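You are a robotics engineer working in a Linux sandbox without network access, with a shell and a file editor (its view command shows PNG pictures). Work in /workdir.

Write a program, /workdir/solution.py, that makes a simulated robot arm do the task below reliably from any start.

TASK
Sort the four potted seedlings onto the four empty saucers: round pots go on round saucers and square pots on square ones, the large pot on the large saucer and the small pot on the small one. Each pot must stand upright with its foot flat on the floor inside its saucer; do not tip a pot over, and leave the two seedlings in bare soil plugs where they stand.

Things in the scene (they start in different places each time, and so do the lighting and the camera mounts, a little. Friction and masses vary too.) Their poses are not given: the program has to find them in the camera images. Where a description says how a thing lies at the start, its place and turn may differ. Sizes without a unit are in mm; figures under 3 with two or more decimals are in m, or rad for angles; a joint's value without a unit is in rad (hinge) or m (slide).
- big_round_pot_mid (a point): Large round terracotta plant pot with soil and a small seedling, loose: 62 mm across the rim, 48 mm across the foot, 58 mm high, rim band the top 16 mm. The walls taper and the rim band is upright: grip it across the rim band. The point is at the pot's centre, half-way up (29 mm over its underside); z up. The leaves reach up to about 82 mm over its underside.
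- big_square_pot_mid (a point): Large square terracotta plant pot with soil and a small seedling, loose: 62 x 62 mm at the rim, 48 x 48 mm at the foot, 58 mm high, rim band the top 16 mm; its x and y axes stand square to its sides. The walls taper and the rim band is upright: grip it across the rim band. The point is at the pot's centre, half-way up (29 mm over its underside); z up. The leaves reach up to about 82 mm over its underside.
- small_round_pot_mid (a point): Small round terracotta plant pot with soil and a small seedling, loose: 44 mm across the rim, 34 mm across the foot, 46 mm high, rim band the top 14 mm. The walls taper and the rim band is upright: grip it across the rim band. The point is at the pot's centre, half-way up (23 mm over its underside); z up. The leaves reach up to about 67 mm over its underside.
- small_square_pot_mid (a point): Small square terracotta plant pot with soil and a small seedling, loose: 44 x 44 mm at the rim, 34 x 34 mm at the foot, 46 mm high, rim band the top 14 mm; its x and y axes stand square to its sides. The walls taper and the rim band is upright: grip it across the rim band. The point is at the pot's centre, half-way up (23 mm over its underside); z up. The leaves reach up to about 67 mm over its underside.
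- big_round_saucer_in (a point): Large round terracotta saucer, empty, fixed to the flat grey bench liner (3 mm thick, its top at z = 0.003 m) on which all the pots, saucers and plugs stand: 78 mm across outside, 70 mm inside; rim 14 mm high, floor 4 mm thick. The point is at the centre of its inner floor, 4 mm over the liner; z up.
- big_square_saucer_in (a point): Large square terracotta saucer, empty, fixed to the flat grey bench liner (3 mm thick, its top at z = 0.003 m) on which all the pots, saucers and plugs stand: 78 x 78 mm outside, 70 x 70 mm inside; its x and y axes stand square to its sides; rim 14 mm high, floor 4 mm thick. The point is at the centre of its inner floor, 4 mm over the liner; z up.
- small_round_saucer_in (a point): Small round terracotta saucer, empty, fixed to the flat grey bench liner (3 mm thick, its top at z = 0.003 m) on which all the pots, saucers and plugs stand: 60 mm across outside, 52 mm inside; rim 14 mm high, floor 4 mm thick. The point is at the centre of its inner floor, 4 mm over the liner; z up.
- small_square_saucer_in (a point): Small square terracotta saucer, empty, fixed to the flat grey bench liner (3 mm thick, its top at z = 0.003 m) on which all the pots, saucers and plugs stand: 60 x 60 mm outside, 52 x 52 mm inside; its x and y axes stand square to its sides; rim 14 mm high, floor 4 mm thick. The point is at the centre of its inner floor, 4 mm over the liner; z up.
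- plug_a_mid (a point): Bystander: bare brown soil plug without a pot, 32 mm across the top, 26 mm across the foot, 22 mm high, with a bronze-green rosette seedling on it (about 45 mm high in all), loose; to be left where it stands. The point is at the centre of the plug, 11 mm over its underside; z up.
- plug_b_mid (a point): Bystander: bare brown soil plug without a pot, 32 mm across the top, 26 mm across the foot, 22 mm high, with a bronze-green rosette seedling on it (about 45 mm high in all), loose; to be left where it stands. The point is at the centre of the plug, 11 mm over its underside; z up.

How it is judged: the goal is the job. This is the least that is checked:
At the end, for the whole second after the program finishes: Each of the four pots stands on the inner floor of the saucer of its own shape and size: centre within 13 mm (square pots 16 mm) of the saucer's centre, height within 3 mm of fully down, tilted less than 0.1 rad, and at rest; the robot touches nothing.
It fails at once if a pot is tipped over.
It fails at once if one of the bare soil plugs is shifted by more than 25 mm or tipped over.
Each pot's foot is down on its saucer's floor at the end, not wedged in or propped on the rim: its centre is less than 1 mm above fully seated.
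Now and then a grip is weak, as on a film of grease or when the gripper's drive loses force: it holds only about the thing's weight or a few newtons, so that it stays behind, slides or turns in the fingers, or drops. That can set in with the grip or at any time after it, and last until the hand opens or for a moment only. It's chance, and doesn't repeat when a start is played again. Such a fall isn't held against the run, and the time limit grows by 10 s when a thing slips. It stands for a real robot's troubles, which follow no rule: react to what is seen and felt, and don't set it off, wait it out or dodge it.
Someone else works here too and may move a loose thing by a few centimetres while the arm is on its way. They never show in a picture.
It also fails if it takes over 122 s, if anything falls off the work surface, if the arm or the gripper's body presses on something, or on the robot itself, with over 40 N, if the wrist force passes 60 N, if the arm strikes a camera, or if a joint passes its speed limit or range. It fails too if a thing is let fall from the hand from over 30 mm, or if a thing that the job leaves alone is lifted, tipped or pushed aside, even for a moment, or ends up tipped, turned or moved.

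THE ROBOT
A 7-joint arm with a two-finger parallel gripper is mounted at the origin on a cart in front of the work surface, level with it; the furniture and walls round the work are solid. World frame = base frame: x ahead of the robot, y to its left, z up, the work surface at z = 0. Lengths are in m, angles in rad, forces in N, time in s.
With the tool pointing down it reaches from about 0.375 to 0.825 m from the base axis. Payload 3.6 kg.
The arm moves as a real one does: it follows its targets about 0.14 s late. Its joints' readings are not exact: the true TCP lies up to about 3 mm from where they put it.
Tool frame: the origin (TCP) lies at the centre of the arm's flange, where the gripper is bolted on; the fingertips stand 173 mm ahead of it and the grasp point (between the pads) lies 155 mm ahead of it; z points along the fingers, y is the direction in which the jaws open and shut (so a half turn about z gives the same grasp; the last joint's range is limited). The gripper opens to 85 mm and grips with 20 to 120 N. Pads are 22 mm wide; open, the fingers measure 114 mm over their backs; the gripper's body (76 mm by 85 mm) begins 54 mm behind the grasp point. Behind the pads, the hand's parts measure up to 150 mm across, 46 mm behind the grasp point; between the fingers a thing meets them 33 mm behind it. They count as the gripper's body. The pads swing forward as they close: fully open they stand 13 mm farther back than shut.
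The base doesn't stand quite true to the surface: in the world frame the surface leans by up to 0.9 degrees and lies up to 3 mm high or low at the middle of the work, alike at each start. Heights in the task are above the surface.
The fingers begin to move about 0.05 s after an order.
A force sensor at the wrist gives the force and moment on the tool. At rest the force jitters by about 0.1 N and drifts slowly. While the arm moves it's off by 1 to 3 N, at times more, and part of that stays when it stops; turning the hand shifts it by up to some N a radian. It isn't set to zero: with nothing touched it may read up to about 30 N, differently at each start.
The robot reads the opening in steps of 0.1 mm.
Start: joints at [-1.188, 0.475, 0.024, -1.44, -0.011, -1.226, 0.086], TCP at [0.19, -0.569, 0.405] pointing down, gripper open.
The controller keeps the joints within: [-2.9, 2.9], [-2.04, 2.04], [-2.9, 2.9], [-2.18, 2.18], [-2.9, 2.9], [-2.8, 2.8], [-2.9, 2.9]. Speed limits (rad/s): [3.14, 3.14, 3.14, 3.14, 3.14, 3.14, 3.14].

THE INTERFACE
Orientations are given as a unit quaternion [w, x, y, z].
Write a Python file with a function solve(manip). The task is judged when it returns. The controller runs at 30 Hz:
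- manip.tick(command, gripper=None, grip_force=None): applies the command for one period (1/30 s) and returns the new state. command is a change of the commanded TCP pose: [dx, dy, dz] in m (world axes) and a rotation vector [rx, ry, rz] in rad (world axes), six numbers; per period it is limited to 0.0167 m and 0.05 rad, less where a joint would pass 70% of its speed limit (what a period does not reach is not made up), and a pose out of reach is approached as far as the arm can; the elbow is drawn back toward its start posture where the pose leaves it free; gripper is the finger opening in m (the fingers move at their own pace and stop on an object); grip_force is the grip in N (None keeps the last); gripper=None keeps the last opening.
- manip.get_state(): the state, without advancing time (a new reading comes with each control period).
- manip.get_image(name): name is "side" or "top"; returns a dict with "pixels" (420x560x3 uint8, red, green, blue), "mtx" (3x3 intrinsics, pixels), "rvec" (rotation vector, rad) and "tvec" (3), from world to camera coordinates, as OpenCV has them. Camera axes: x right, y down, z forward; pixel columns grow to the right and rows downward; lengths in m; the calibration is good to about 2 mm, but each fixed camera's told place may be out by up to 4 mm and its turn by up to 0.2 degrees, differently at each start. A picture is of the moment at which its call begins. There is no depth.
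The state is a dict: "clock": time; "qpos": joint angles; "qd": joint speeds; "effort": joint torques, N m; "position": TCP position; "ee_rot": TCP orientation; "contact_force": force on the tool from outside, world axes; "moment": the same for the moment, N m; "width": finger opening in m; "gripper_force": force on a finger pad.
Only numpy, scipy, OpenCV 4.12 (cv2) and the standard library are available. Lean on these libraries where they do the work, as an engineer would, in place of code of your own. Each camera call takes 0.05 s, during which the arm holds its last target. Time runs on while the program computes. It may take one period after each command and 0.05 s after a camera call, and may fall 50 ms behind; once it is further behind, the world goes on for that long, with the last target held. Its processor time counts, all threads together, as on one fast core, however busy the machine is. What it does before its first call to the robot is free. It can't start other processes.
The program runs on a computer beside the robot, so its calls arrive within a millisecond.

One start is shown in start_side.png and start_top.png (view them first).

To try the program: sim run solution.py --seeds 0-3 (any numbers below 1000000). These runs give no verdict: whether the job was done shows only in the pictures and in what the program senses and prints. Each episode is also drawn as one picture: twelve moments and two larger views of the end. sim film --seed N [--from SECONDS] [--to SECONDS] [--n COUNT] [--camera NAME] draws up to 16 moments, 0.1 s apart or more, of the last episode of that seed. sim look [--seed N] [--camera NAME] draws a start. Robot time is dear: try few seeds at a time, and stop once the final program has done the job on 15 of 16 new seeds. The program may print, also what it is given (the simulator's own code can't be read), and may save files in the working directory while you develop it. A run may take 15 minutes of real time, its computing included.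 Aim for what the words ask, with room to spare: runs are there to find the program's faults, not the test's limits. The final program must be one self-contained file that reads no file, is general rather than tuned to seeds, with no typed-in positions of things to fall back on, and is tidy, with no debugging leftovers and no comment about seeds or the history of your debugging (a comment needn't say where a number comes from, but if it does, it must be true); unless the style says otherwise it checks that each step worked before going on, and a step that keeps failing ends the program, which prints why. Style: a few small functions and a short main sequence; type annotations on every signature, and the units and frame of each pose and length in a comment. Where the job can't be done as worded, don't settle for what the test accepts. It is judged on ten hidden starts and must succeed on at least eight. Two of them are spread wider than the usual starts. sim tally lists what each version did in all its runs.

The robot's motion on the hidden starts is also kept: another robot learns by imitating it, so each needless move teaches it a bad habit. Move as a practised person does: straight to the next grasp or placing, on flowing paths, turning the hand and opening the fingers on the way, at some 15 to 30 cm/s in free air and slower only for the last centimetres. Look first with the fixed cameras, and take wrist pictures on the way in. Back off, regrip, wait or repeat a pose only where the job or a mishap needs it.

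View /workdir/start_side.png

View /workdir/start_top.png

```bash
cd /workdir; ls -la; sim --help; sim run --help; sim look --help; sim film --help; nproc; python3 -c "import cv2,scipy,numpy;print(cv2.__version__,scipy.__version__,numpy.__version__)"
```

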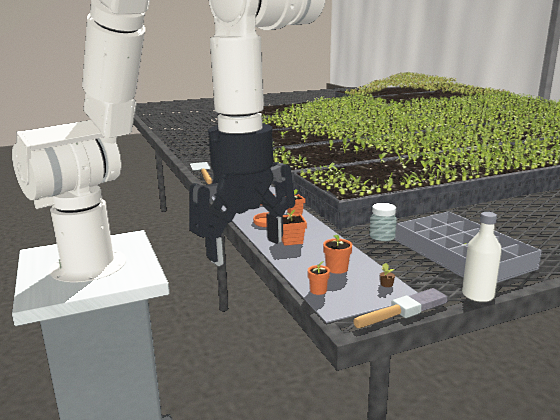

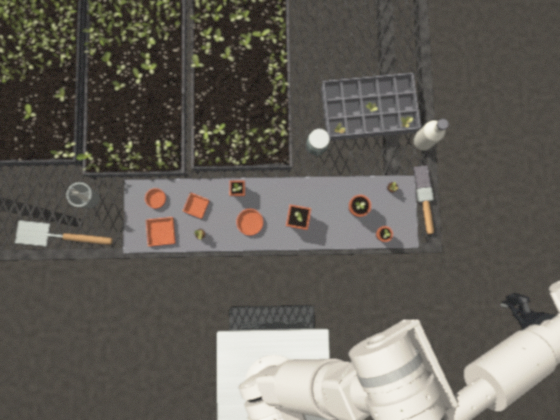

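```text
total 780
drwxr-xr-x  3 agent agent   4096 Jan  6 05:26 .
drwxr-xr-x 23 root  root    4096 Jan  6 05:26 ..
drwxr-xr-x  2 agent agent   4096 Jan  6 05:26 pics
-rw-r--r--  1 agent agent 420424 Jan  1  1970 start_side.png
-rw-r--r--  1 agent agent 361717 Jan  1  1970 start_top.png
usage: sim [-h] {run,look,film,tally} ...

positional arguments:
  {run,look,film,tally}

options:
  -h, --help            show this help message and exit
usage: sim run [-h] [--seeds SEEDS] [--film] program

positional arguments:
  program

options:
  -h, --help     show this help message and exit
  --seeds SEEDS
  --film
usage: sim look [-h] [--seed SEED] [--camera CAMERA]

options:
  -h, --help       show this help message and exit
  --seed SEED
  --camera CAMERA
usage: sim film [-h] [--seed SEED] [--from START] [--to STOP] [--n N]
                [--camera CAMERA]

options:
  -h, --help       show this help message and exit
  --seed SEED
  --from START
  --to STOP
  --n N
  --camera CAMERA
4
4.12.0 1.16.1 2.3.5
```

```bash
cd /workdir; for s in 1 2 3; do sim look --seed $s; done; sim look --seed 4 --camera top;  ls -la pics; sim tally
```

```text
picture: /workdir/pics/look_1.png
picture: /workdir/pics/look_2.png
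picture: /workdir/pics/look_3.png
picture: /workdir/pics/look_4.png
total 1612
drwxr-xr-x 2 agent agent   4096 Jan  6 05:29 .
drwxr-xr-x 3 agent agent   4096 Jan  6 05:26 ..
-rw-r--r-- 1 agent agent 425328 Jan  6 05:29 look_1.png
-rw-r--r-- 1 agent agent 421612 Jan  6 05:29 look_2.png
-rw-r--r-- 1 agent agent 419168 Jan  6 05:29 look_3.png
-rw-r--r-- 1 agent agent 368815 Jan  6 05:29 look_4.png
no runs yet
```

View /workdir/pics/look_1.png

View /workdir/pics/look_2.png

View /workdir/pics/look_4.png

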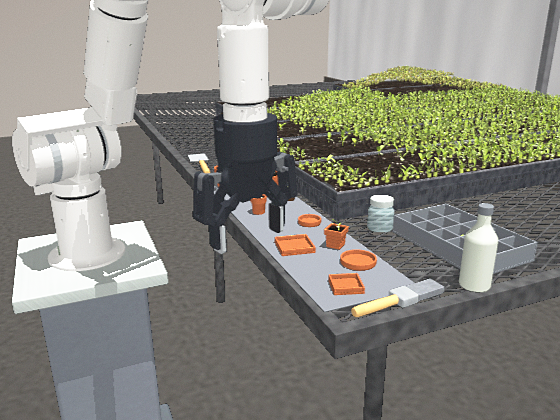

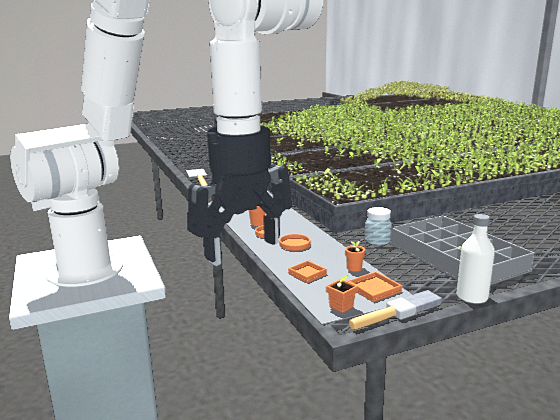

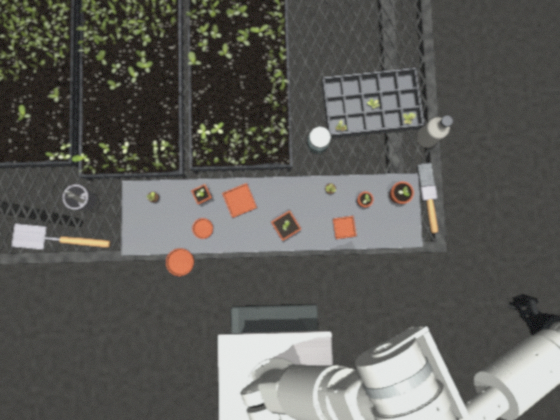

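```bash
cd /workdir; mkdir -p data; cat > probe.py <<'E'
import numpy as np, pickle, time, os
def solve(manip):
    s=manip.get_state()
    d={'s':s,'top':[manip.get_image('top') for _ in range(2)],'side':manip.get_image('side')}
    n=len(os.listdir('/workdir/data'))
    pickle.dump(d,open(f'/workdir/data/p{n}.pkl','wb'))
    print(n,s)
    for k in (d['top'][0],d['side']): print({a:b for a,b in k.items() if a!='pixels'})
E
time sim run probe.py --seeds 0-5; ls data pics
```

```text
seed 0: ran (1.45 s)
  peaks (forces smoothed over 0.04 s; joint_speed as a share of its limit): {'wrist_N': 0.08, 'joint_speed': 0.0}
  printed:
    3 {'clock': 0.0, 'qpos': array([-1.19204769,  0.47555095,  0.02645747, -1.44380884, -0.00815939,
           -1.22404674,  0.08425026]), 'qd': array([-0.00048762, -0.00106525, -0.00058597, -0.00025905,  0.00045281,
            0.00222947,  0.00027931]), 'effort': array([ 2.18019647e-01, -4.85467398e+01, -2.38675465e+00,  1.36545475e+01,
           -1.21316221e+00, -1.37707557e-02,  2.16079737e-02]), 'position': array([ 0.18908175, -0.56880515,  0.40301683]), 'ee_rot': array([-2.32859789e-03,  8.11084556e-01, -5.84924123e-01,  4.37379787e-04]), 'contact_force': array([  6.08706841,  11.7998448 , -19.77115032]), 'moment': array([ 0.39249037, -0.01490342,  0.11078963]), 'gripper_force': 0.0, 'width': 0.085455}
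    {'mtx': array([[474.82402053,   0.        , 274.91239501],
           [  0.        , 474.82402053, 214.46307049],
           [  0.        ,   0.        ,   1.        ]]), 'rvec': array([ 2.18431486, -2.17436403,  0.11023014]), 'tvec': array([0.01092144, 0.47209358, 1.32837361])}
    {'mtx': array([[518.77187835,   0.        , 272.73953235],
           [  0.        , 518.77187835, 209.62870077],
           [  0.        ,   0.        ,   1.        ]]), 'rvec': array([ 1.88308954, -0.40307269,  0.25514191]), 'tvec': array([-0.42038181,  0.12113744,  1.17655846])}
seed 1: ran (1.45 s)
  peaks (forces smoothed over 0.04 s; joint_speed as a share of its limit): {'wrist_N': 0.08, 'joint_speed': 0.0}
  printed:
    1 {'clock': 0.0, 'qpos': array([-1.19204342,  0.47555486,  0.02645153, -1.44381309, -0.00815819,
           -1.22403547,  0.08424184]), 'qd': array([-0.00032571, -0.00065405,  0.00152651,  0.00069882,  0.0005918 ,
            0.00138901,  0.00059653]), 'effort': array([ 2.21169820e-01, -4.85232995e+01, -2.37548606e+00,  1.36824505e+01,
           -1.19228191e+00, -4.76804730e-03,  2.12409620e-02]), 'position': array([ 0.18908197, -0.56880571,  0.40301314]), 'ee_rot': array([-2.32717744e-03,  8.11086605e-01, -5.84921286e-01,  4.38320558e-04]), 'contact_force': array([  1.78495773, -11.17748174,  -5.09632517]), 'moment': array([ 0.0294132 , -0.01184832,  0.02636865]), 'gripper_force': 0.0, 'width': 0.085455}
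    {'mtx': array([[474.82402053,   0.        , 274.91239501],
           [  0.        , 474.82402053, 214.46307049],
           [  0.        ,   0.        ,   1.        ]]), 'rvec': array([ 2.17413727, -2.21547397,  0.09003612]), 'tvec': array([1.26654182e-03, 4.41054807e-01, 1.33659223e+00])}
    {'mtx': array([[518.77187835,   0.        , 272.73953235],
           [  0.        , 518.77187835, 209.62870077],
           [  0.        ,   0.        ,   1.        ]]), 'rvec': array([ 1.92010329, -0.38991605,  0.25181776]), 'tvec': array([-0.42595466,  0.10100677,  1.1809675 ])}
seed 2: ran (1.45 s)
  peaks (forces smoothed over 0.04 s; joint_speed as a share of its limit): {'wrist_N': 0.08, 'joint_speed': 0.0}
  printed:
    0 {'clock': 0.0, 'qpos': array([-1.19203769,  0.475555  ,  0.02645427, -1.44380924, -0.00816283,
           -1.22403205,  0.08424468]), 'qd': array([ 0.00130984, -0.00021228,  0.00099457, -0.00106627,  0.00045512,
            0.00082405,  0.00025426]), 'effort': array([ 2.17596776e-01, -4.85448150e+01, -2.41051940e+00,  1.36542918e+01,
           -1.20674049e+00, -1.21798975e-02, -3.74639135e-03]), 'position': array([ 0.18908657, -0.56880618,  0.40301459]), 'ee_rot': array([-2.32400304e-03,  8.11088619e-01, -5.84918504e-01,  4.40573669e-04]), 'contact_force': array([ -0.45421587,  -4.31822908, -16.9479976 ]), 'moment': array([ 0.09104193, -0.25504798,  0.06175349]), 'gripper_force': 0.0, 'width': 0.085455}
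    {'mtx': array([[474.82402053,   0.        , 274.91239501],
           [  0.        , 474.82402053, 214.46307049],
           [  0.        ,   0.        ,   1.        ]]), 'rvec': array([ 2.14717173, -2.21015236,  0.10009417]), 'tvec': array([0.01348848, 0.45543544, 1.35507909])}
    {'mtx': array([[518.77187835,   0.        , 272.73953235],
           [  0.        , 518.77187835, 209.62870077],
           [  0.        ,   0.        ,   1.        ]]), 'rvec': array([ 1.88394975, -0.38725878,  0.24801299]), 'tvec': array([-0.42653414,  0.13963186,  1.18061044])}
seed 3: ran (1.45 s)
  peaks (forces smoothed over 0.04 s; joint_speed as a share of its limit): {'wrist_N': 0.08, 'joint_speed': 0.0}
  printed:
    2 {'clock': 0.0, 'qpos': array([-1.19204182,  0.47555423,  0.02645001, -1.44380973, -0.00815245,
           -1.22403771,  0.08424602]), 'qd': array([ 7.31876567e-04,  6.25012336e-06,  1.12520914e-04, -8.08466220e-04,
           -8.13180485e-05, -1.25146554e-04,  1.09871331e-04]), 'effort': array([ 2.41394766e-01, -4.85348052e+01, -2.39828149e+00,  1.36328849e+01,
           -1.20734990e+00,  1.42542720e-03,  2.61330480e-02]), 'position': array([ 0.18908304, -0.5688056 ,  0.40301454]), 'ee_rot': array([-2.32874104e-03,  8.11084872e-01, -5.84923681e-01,  4.40253461e-04]), 'contact_force': array([ 5.54780717, -0.05866992,  0.44707061]), 'moment': array([-0.00581863, -0.07334997,  0.04238166]), 'gripper_force': 0.0, 'width': 0.085455}
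    {'mtx': array([[474.82402053,   0.        , 274.91239501],
           [  0.        , 474.82402053, 214.46307049],
           [  0.        ,   0.        ,   1.        ]]), 'rvec': array([ 2.17184793, -2.19903231,  0.08553127]), 'tvec': array([0.00717315, 0.45297128, 1.35506368])}
    {'mtx': array([[518.77187835,   0.        , 272.73953235],
           [  0.        , 518.77187835, 209.62870077],
           [  0.        ,   0.        ,   1.        ]]), 'rvec': array([ 1.90961344, -0.35870106,  0.2877357 ]), 'tvec': array([-0.42826484,  0.09376851,  1.18653745])}
seed 4: ran (1.45 s)
  peaks (forces smoothed over 0.04 s; joint_speed as a share of its limit): {'wrist_N': 0.08, 'joint_speed': 0.0}
  printed:
    4 {'clock': 0.0, 'qpos': array([-1.19204242,  0.47555504,  0.02645307, -1.44380631, -0.0081573 ,
           -1.224038  ,  0.08423677]), 'qd': array([ 2.99485502e-04, -1.09838109e-03, -1.77295110e-04,  2.07959820e-06,
            3.43341499e-04,  3.26758572e-04,  1.07000500e-04]), 'effort': array([ 2.26008726e-01, -4.85637853e+01, -2.40684733e+00,  1.36585904e+01,
           -1.21801317e+00,  1.86787495e-02, -9.42479539e-03]), 'position': array([ 0.18908394, -0.56880676,  0.40301543]), 'ee_rot': array([-2.32678010e-03,  8.11088674e-01, -5.84918418e-01,  4.40465734e-04]), 'contact_force': array([-13.76600439,  -1.11828219,  -4.18302352]), 'moment': array([-0.05731158,  0.37675099,  0.11107403]), 'gripper_force': 0.0, 'width': 0.085455}
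    {'mtx': array([[474.82402053,   0.        , 274.91239501],
           [  0.        , 474.82402053, 214.46307049],
           [  0.        ,   0.        ,   1.        ]]), 'rvec': array([ 2.14692304, -2.21424613,  0.11902107]), 'tvec': array([0.00501761, 0.47824967, 1.32159178])}
    {'mtx': array([[518.77187835,   0.        , 272.73953235],
           [  0.        , 518.77187835, 209.62870077],
           [  0.        ,   0.        ,   1.        ]]), 'rvec': array([ 1.9033157 , -0.37231767,  0.28976087]), 'tvec': array([-0.43905492,  0.11541136,  1.17329939])}
seed 5: ran (1.45 s)
  peaks (forces smoothed over 0.04 s; joint_speed as a share of its limit): {'wrist_N': 0.08, 'joint_speed': 0.0}
  printed:
    5 {'clock': 0.0, 'qpos': array([-1.1920415 ,  0.47555051,  0.02645196, -1.44381623, -0.00815649,
           -1.22404336,  0.08423548]), 'qd': array([ 7.65343901e-05, -1.58817842e-03,  6.67729383e-04, -2.76315281e-04,
            4.06738462e-04, -8.47927616e-04, -5.34961578e-04]), 'effort': array([ 2.35785607e-01, -4.85694786e+01, -2.38536395e+00,  1.36220955e+01,
           -1.22224302e+00, -1.80012522e-02,  3.11735962e-02]), 'position': array([ 0.18908244, -0.56880271,  0.40301446]), 'ee_rot': array([-2.32962282e-03,  8.11088983e-01, -5.84917981e-01,  4.35892708e-04]), 'contact_force': array([  2.74199614, -13.89418793,  -2.70162273]), 'moment': array([-0.93951836, -0.09999439, -0.43034126]), 'gripper_force': 0.0, 'width': 0.085455}
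    {'mtx': array([[474.82402053,   0.        , 274.91239501],
           [  0.        , 474.82402053, 214.46307049],
           [  0.        ,   0.        ,   1.        ]]), 'rvec': array([ 2.15625783, -2.19534661,  0.11973046]), 'tvec': array([0.00575829, 0.4623476 , 1.35088623])}
    {'mtx': array([[518.77187835,   0.        , 272.73953235],
           [  0.        , 518.77187835, 209.62870077],
           [  0.        ,   0.        ,   1.        ]]), 'rvec': array([ 1.89241438, -0.37087099,  0.2322339 ]), 'tvec': array([-0.41317131,  0.12056091,  1.18677217])}
6 run
data:
p0.pkl
p1.pkl
p2.pkl
p3.pkl
p4.pkl
p5.pkl

pics:
look_1.png
look_2.png
look_3.png
look_4.png

real	0m8.273s
user	0m0.021s
sys	0m0.008s
```

```bash
cd /workdir; cat > v.py <<'E'
import pickle,cv2,numpy as np
rows=[]
for n in range(6):
    d=pickle.load(open(f'data/p{n}.pkl','rb'))
    im=d['top'][0]; R=cv2.Rodrigues(im['rvec'])[0]; print(-R.T@im['tvec'], -cv2.Rodrigues(d['side']['rvec'])[0].T@d['side']['tvec'], np.std(im['pixels'].astype(float)-d['top'][1]['pixels'])/1.414)
    rows.append(cv2.resize(im['pixels'][160:285,100:450,::-1],None,fx=4,fy=4,interpolation=cv2.INTER_CUBIC))
cv2.imwrite('pics/a.png',np.vstack(rows[:3]));cv2.imwrite('pics/b.png',np.vstack(rows[3:]))
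E
python3 v.py
```

View /workdir/pics/a.png

View /workdir/pics/b.png

```text
[0.33582934 0.00823029 1.38960197] [-0.00535537 -1.14966089  0.52299196] 1.814507570583959
[0.35124098 0.01458098 1.3628745 ] [-0.00986743 -1.14333339  0.52821905] 1.7717025133010156
[0.35130014 0.00764153 1.38490499] [-0.02775844 -1.15304008  0.51942513] 1.8218322877527777
[0.34899865 0.02604979 1.36568277] [-0.02745383 -1.14871964  0.50534585] 1.7831325379432899
[0.35301431 0.01305751 1.36035405] [-0.02075655 -1.14137021  0.5287378 ] 1.931017660724814
[0.32688208 0.01384441 1.38983758] [ 0.00214899 -1.15345523  0.51304003] 1.9298575700513776
```

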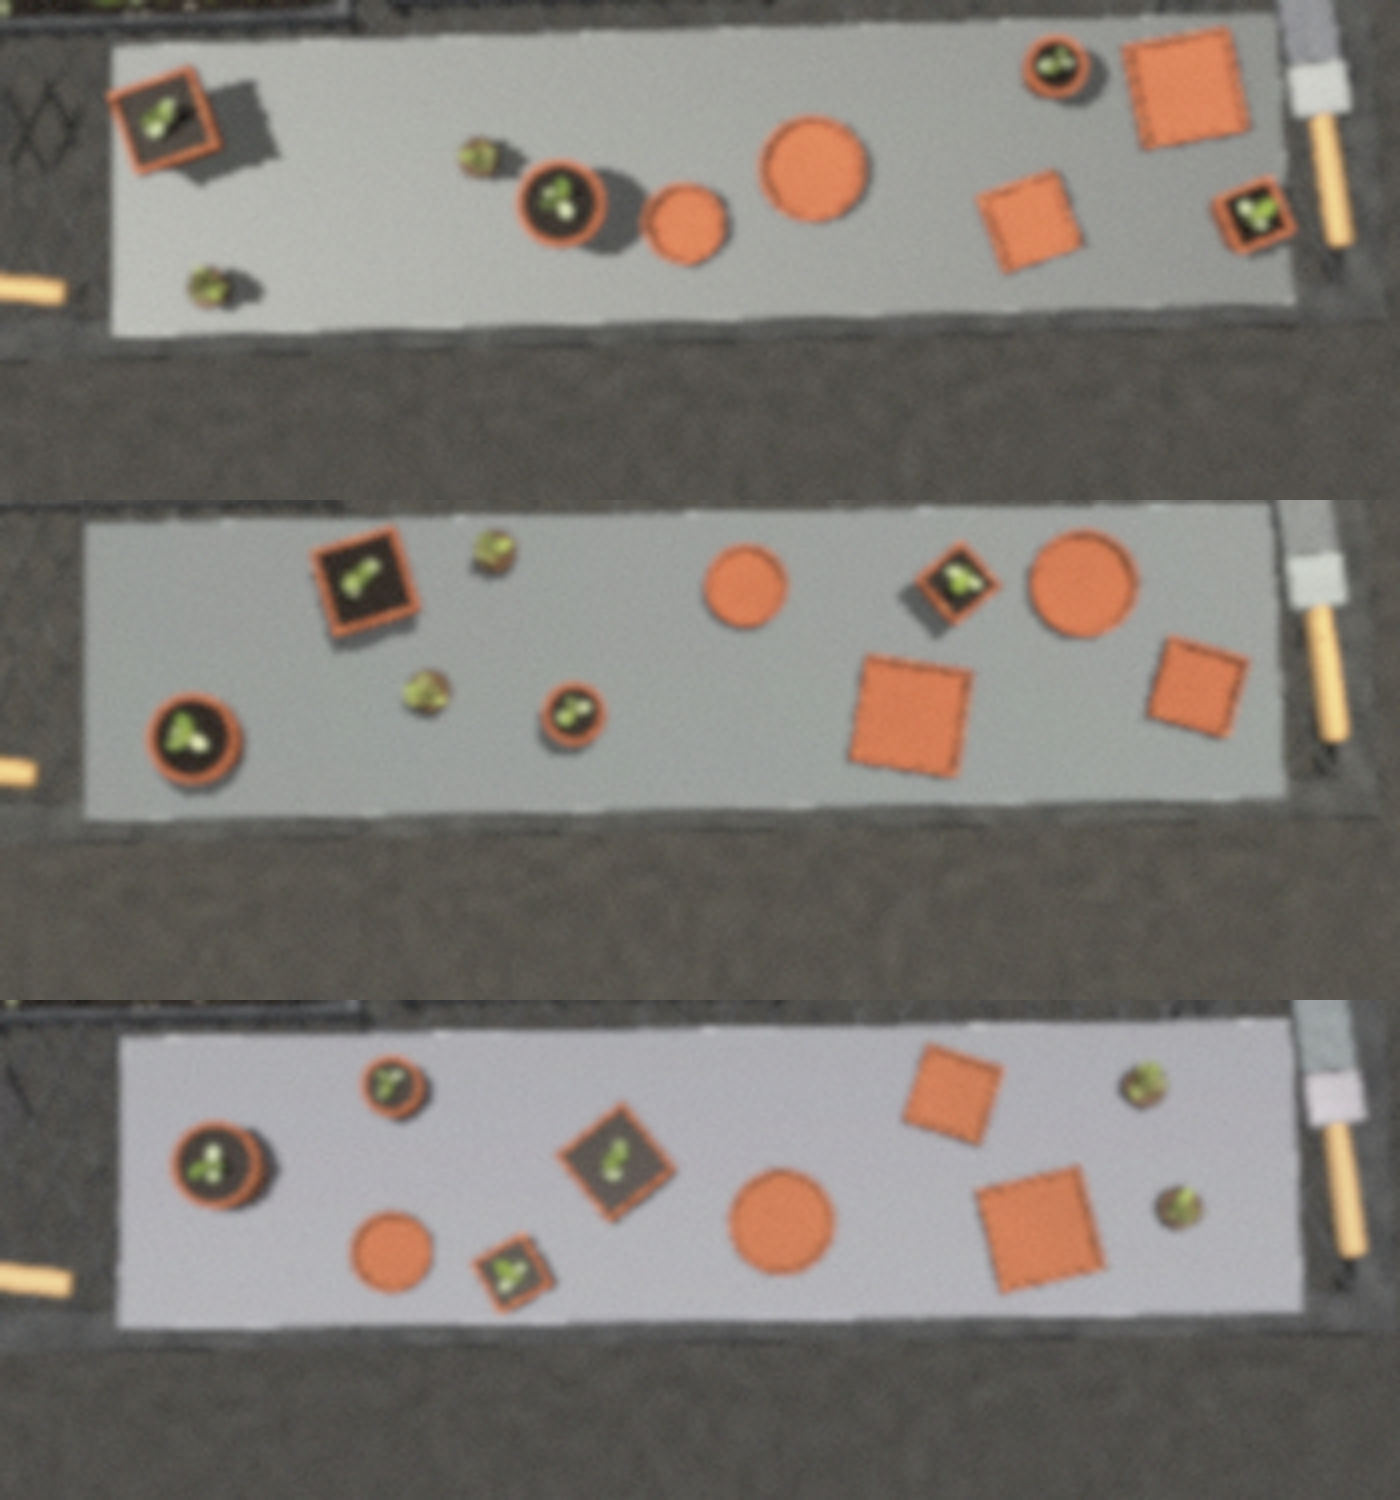

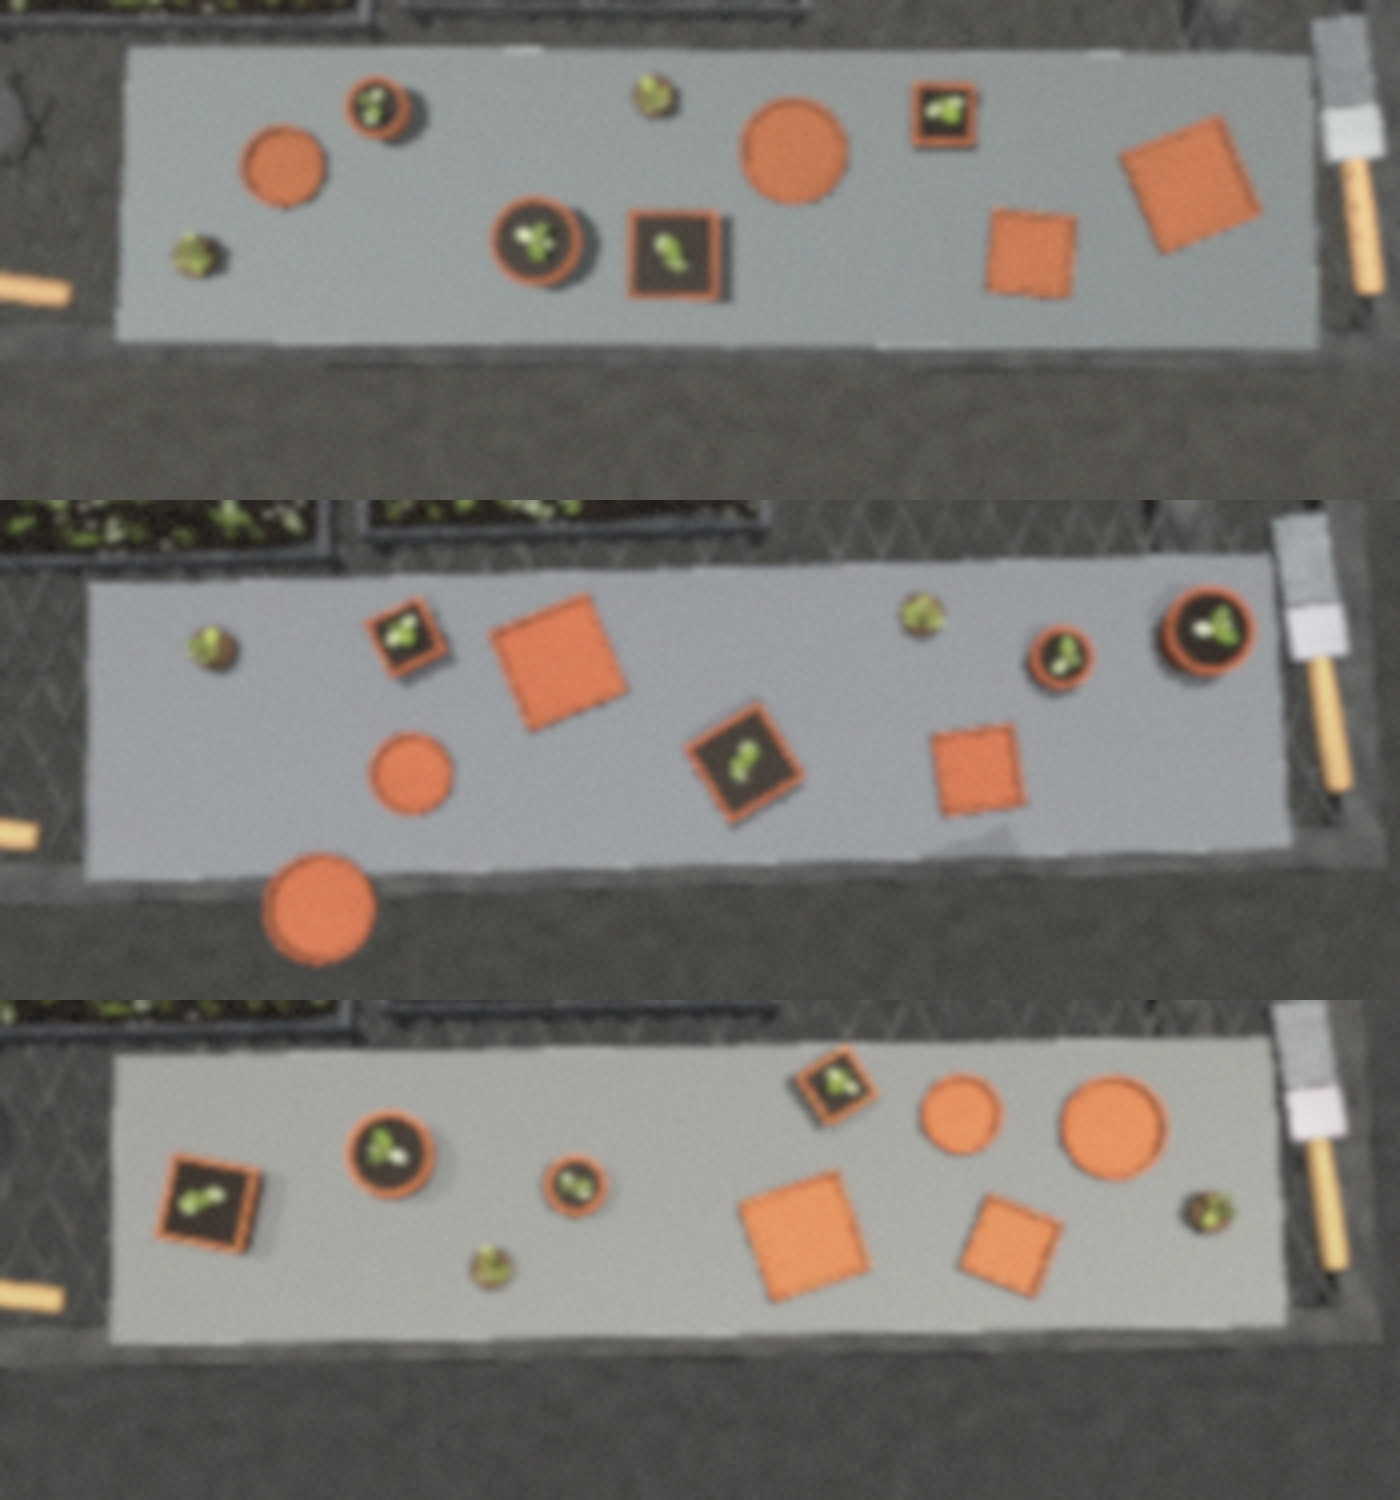

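```bash
cd /workdir; cat > v.py <<'E'
import pickle,cv2,numpy as np
def rect(im,z,res=0.001):
    R=cv2.Rodrigues(im['rvec'])[0]
    A=np.array([[0,-res,.75],[-res,0,.55],[0,0,1]])
    H=im['mtx']@np.c_[R[:,0],R[:,1],R[:,2]*z+im['tvec']]@A
    return cv2.warpPerspective(im['pixels'],H,(int(1.1/res),int(.5/res)),flags=cv2.INTER_CUBIC|cv2.WARP_INVERSE_MAP)
rows=[];side=[]
for n in range(6):
    d=pickle.load(open(f'data/p{n}.pkl','rb'))
    r=rect(d['top'][0],.003)
    g=r.max(2); t=(g>125).astype(np.uint8)
    t=cv2.morphologyEx(t,cv2.MORPH_OPEN,np.ones((5,5)))
    # edges
    gf=r[...,2].astype(float)
    def e(p): 
        q=np.abs(np.gradient(p)); i=q.argmax(); w=q[i-4:i+5]; return (w*np.arange(i-4,i+5)).sum()/w.sum()
    print(n,'left',550-100-e(np.median(gf[200:360,100:160],0)),'right',550-920-e(np.median(gf[250:360,920:960],0)),'far',750-150-e(np.median(gf[150:200,200:900],1)),'near',750-350-e(np.median(gf[350:400,200:900],1)))
    if n in(0,3):
        f=r.astype(float); m=f[...,0]-1.5*f[...,1]+.5*f[...,2]
        rows+= [r[...,::-1],cv2.cvtColor(np.clip(m*2.5+40,0,255).astype(np.uint8),8)[150:400]]
    s=d['side']['pixels'][160:340,190:440]
    f=s.astype(float); m=f[...,0]-1.5*f[...,1]+.5*f[...,2]
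    if n<3: side.append(cv2.resize(np.hstack([s[...,::-1],cv2.cvtColor(np.clip(m*2.5+40,0,255).astype(np.uint8),8)]),None,fx=3,fy=3,interpolation=cv2.INTER_CUBIC))
cv2.imwrite('pics/a.png',np.vstack(rows));cv2.imwrite('pics/b.png',np.vstack(side))
E
python3 v.py
```

View /workdir/pics/a.png

View /workdir/pics/b.png

```text
Traceback (most recent call last):
  File "/workdir/v.py", line 17, in <module>
    print(n,'left',550-100-e(np.median(gf[200:360,100:160],0)),'right',550-920-e(np.median(gf[250:360,920:960],0)),'far',750-150-e(np.median(gf[150:200,200:900],1)),'near',750-350-e(np.median(gf[350:400,200:900],1)))
                                                                                                                                 ~^^^^^^^^^^^^^^^^^^^^^^^^^^^^^^^^^^
  File "/workdir/v.py", line 16, in e
    q=np.abs(np.gradient(p)); i=q.argmax(); w=q[i-4:i+5]; return (w*np.arange(i-4,i+5)).sum()/w.sum()
                                                                  ~^~~~~~~~~~~~~~~~~~~
ValueError: operands could not be broadcast together with shapes (0,) (9,)
```

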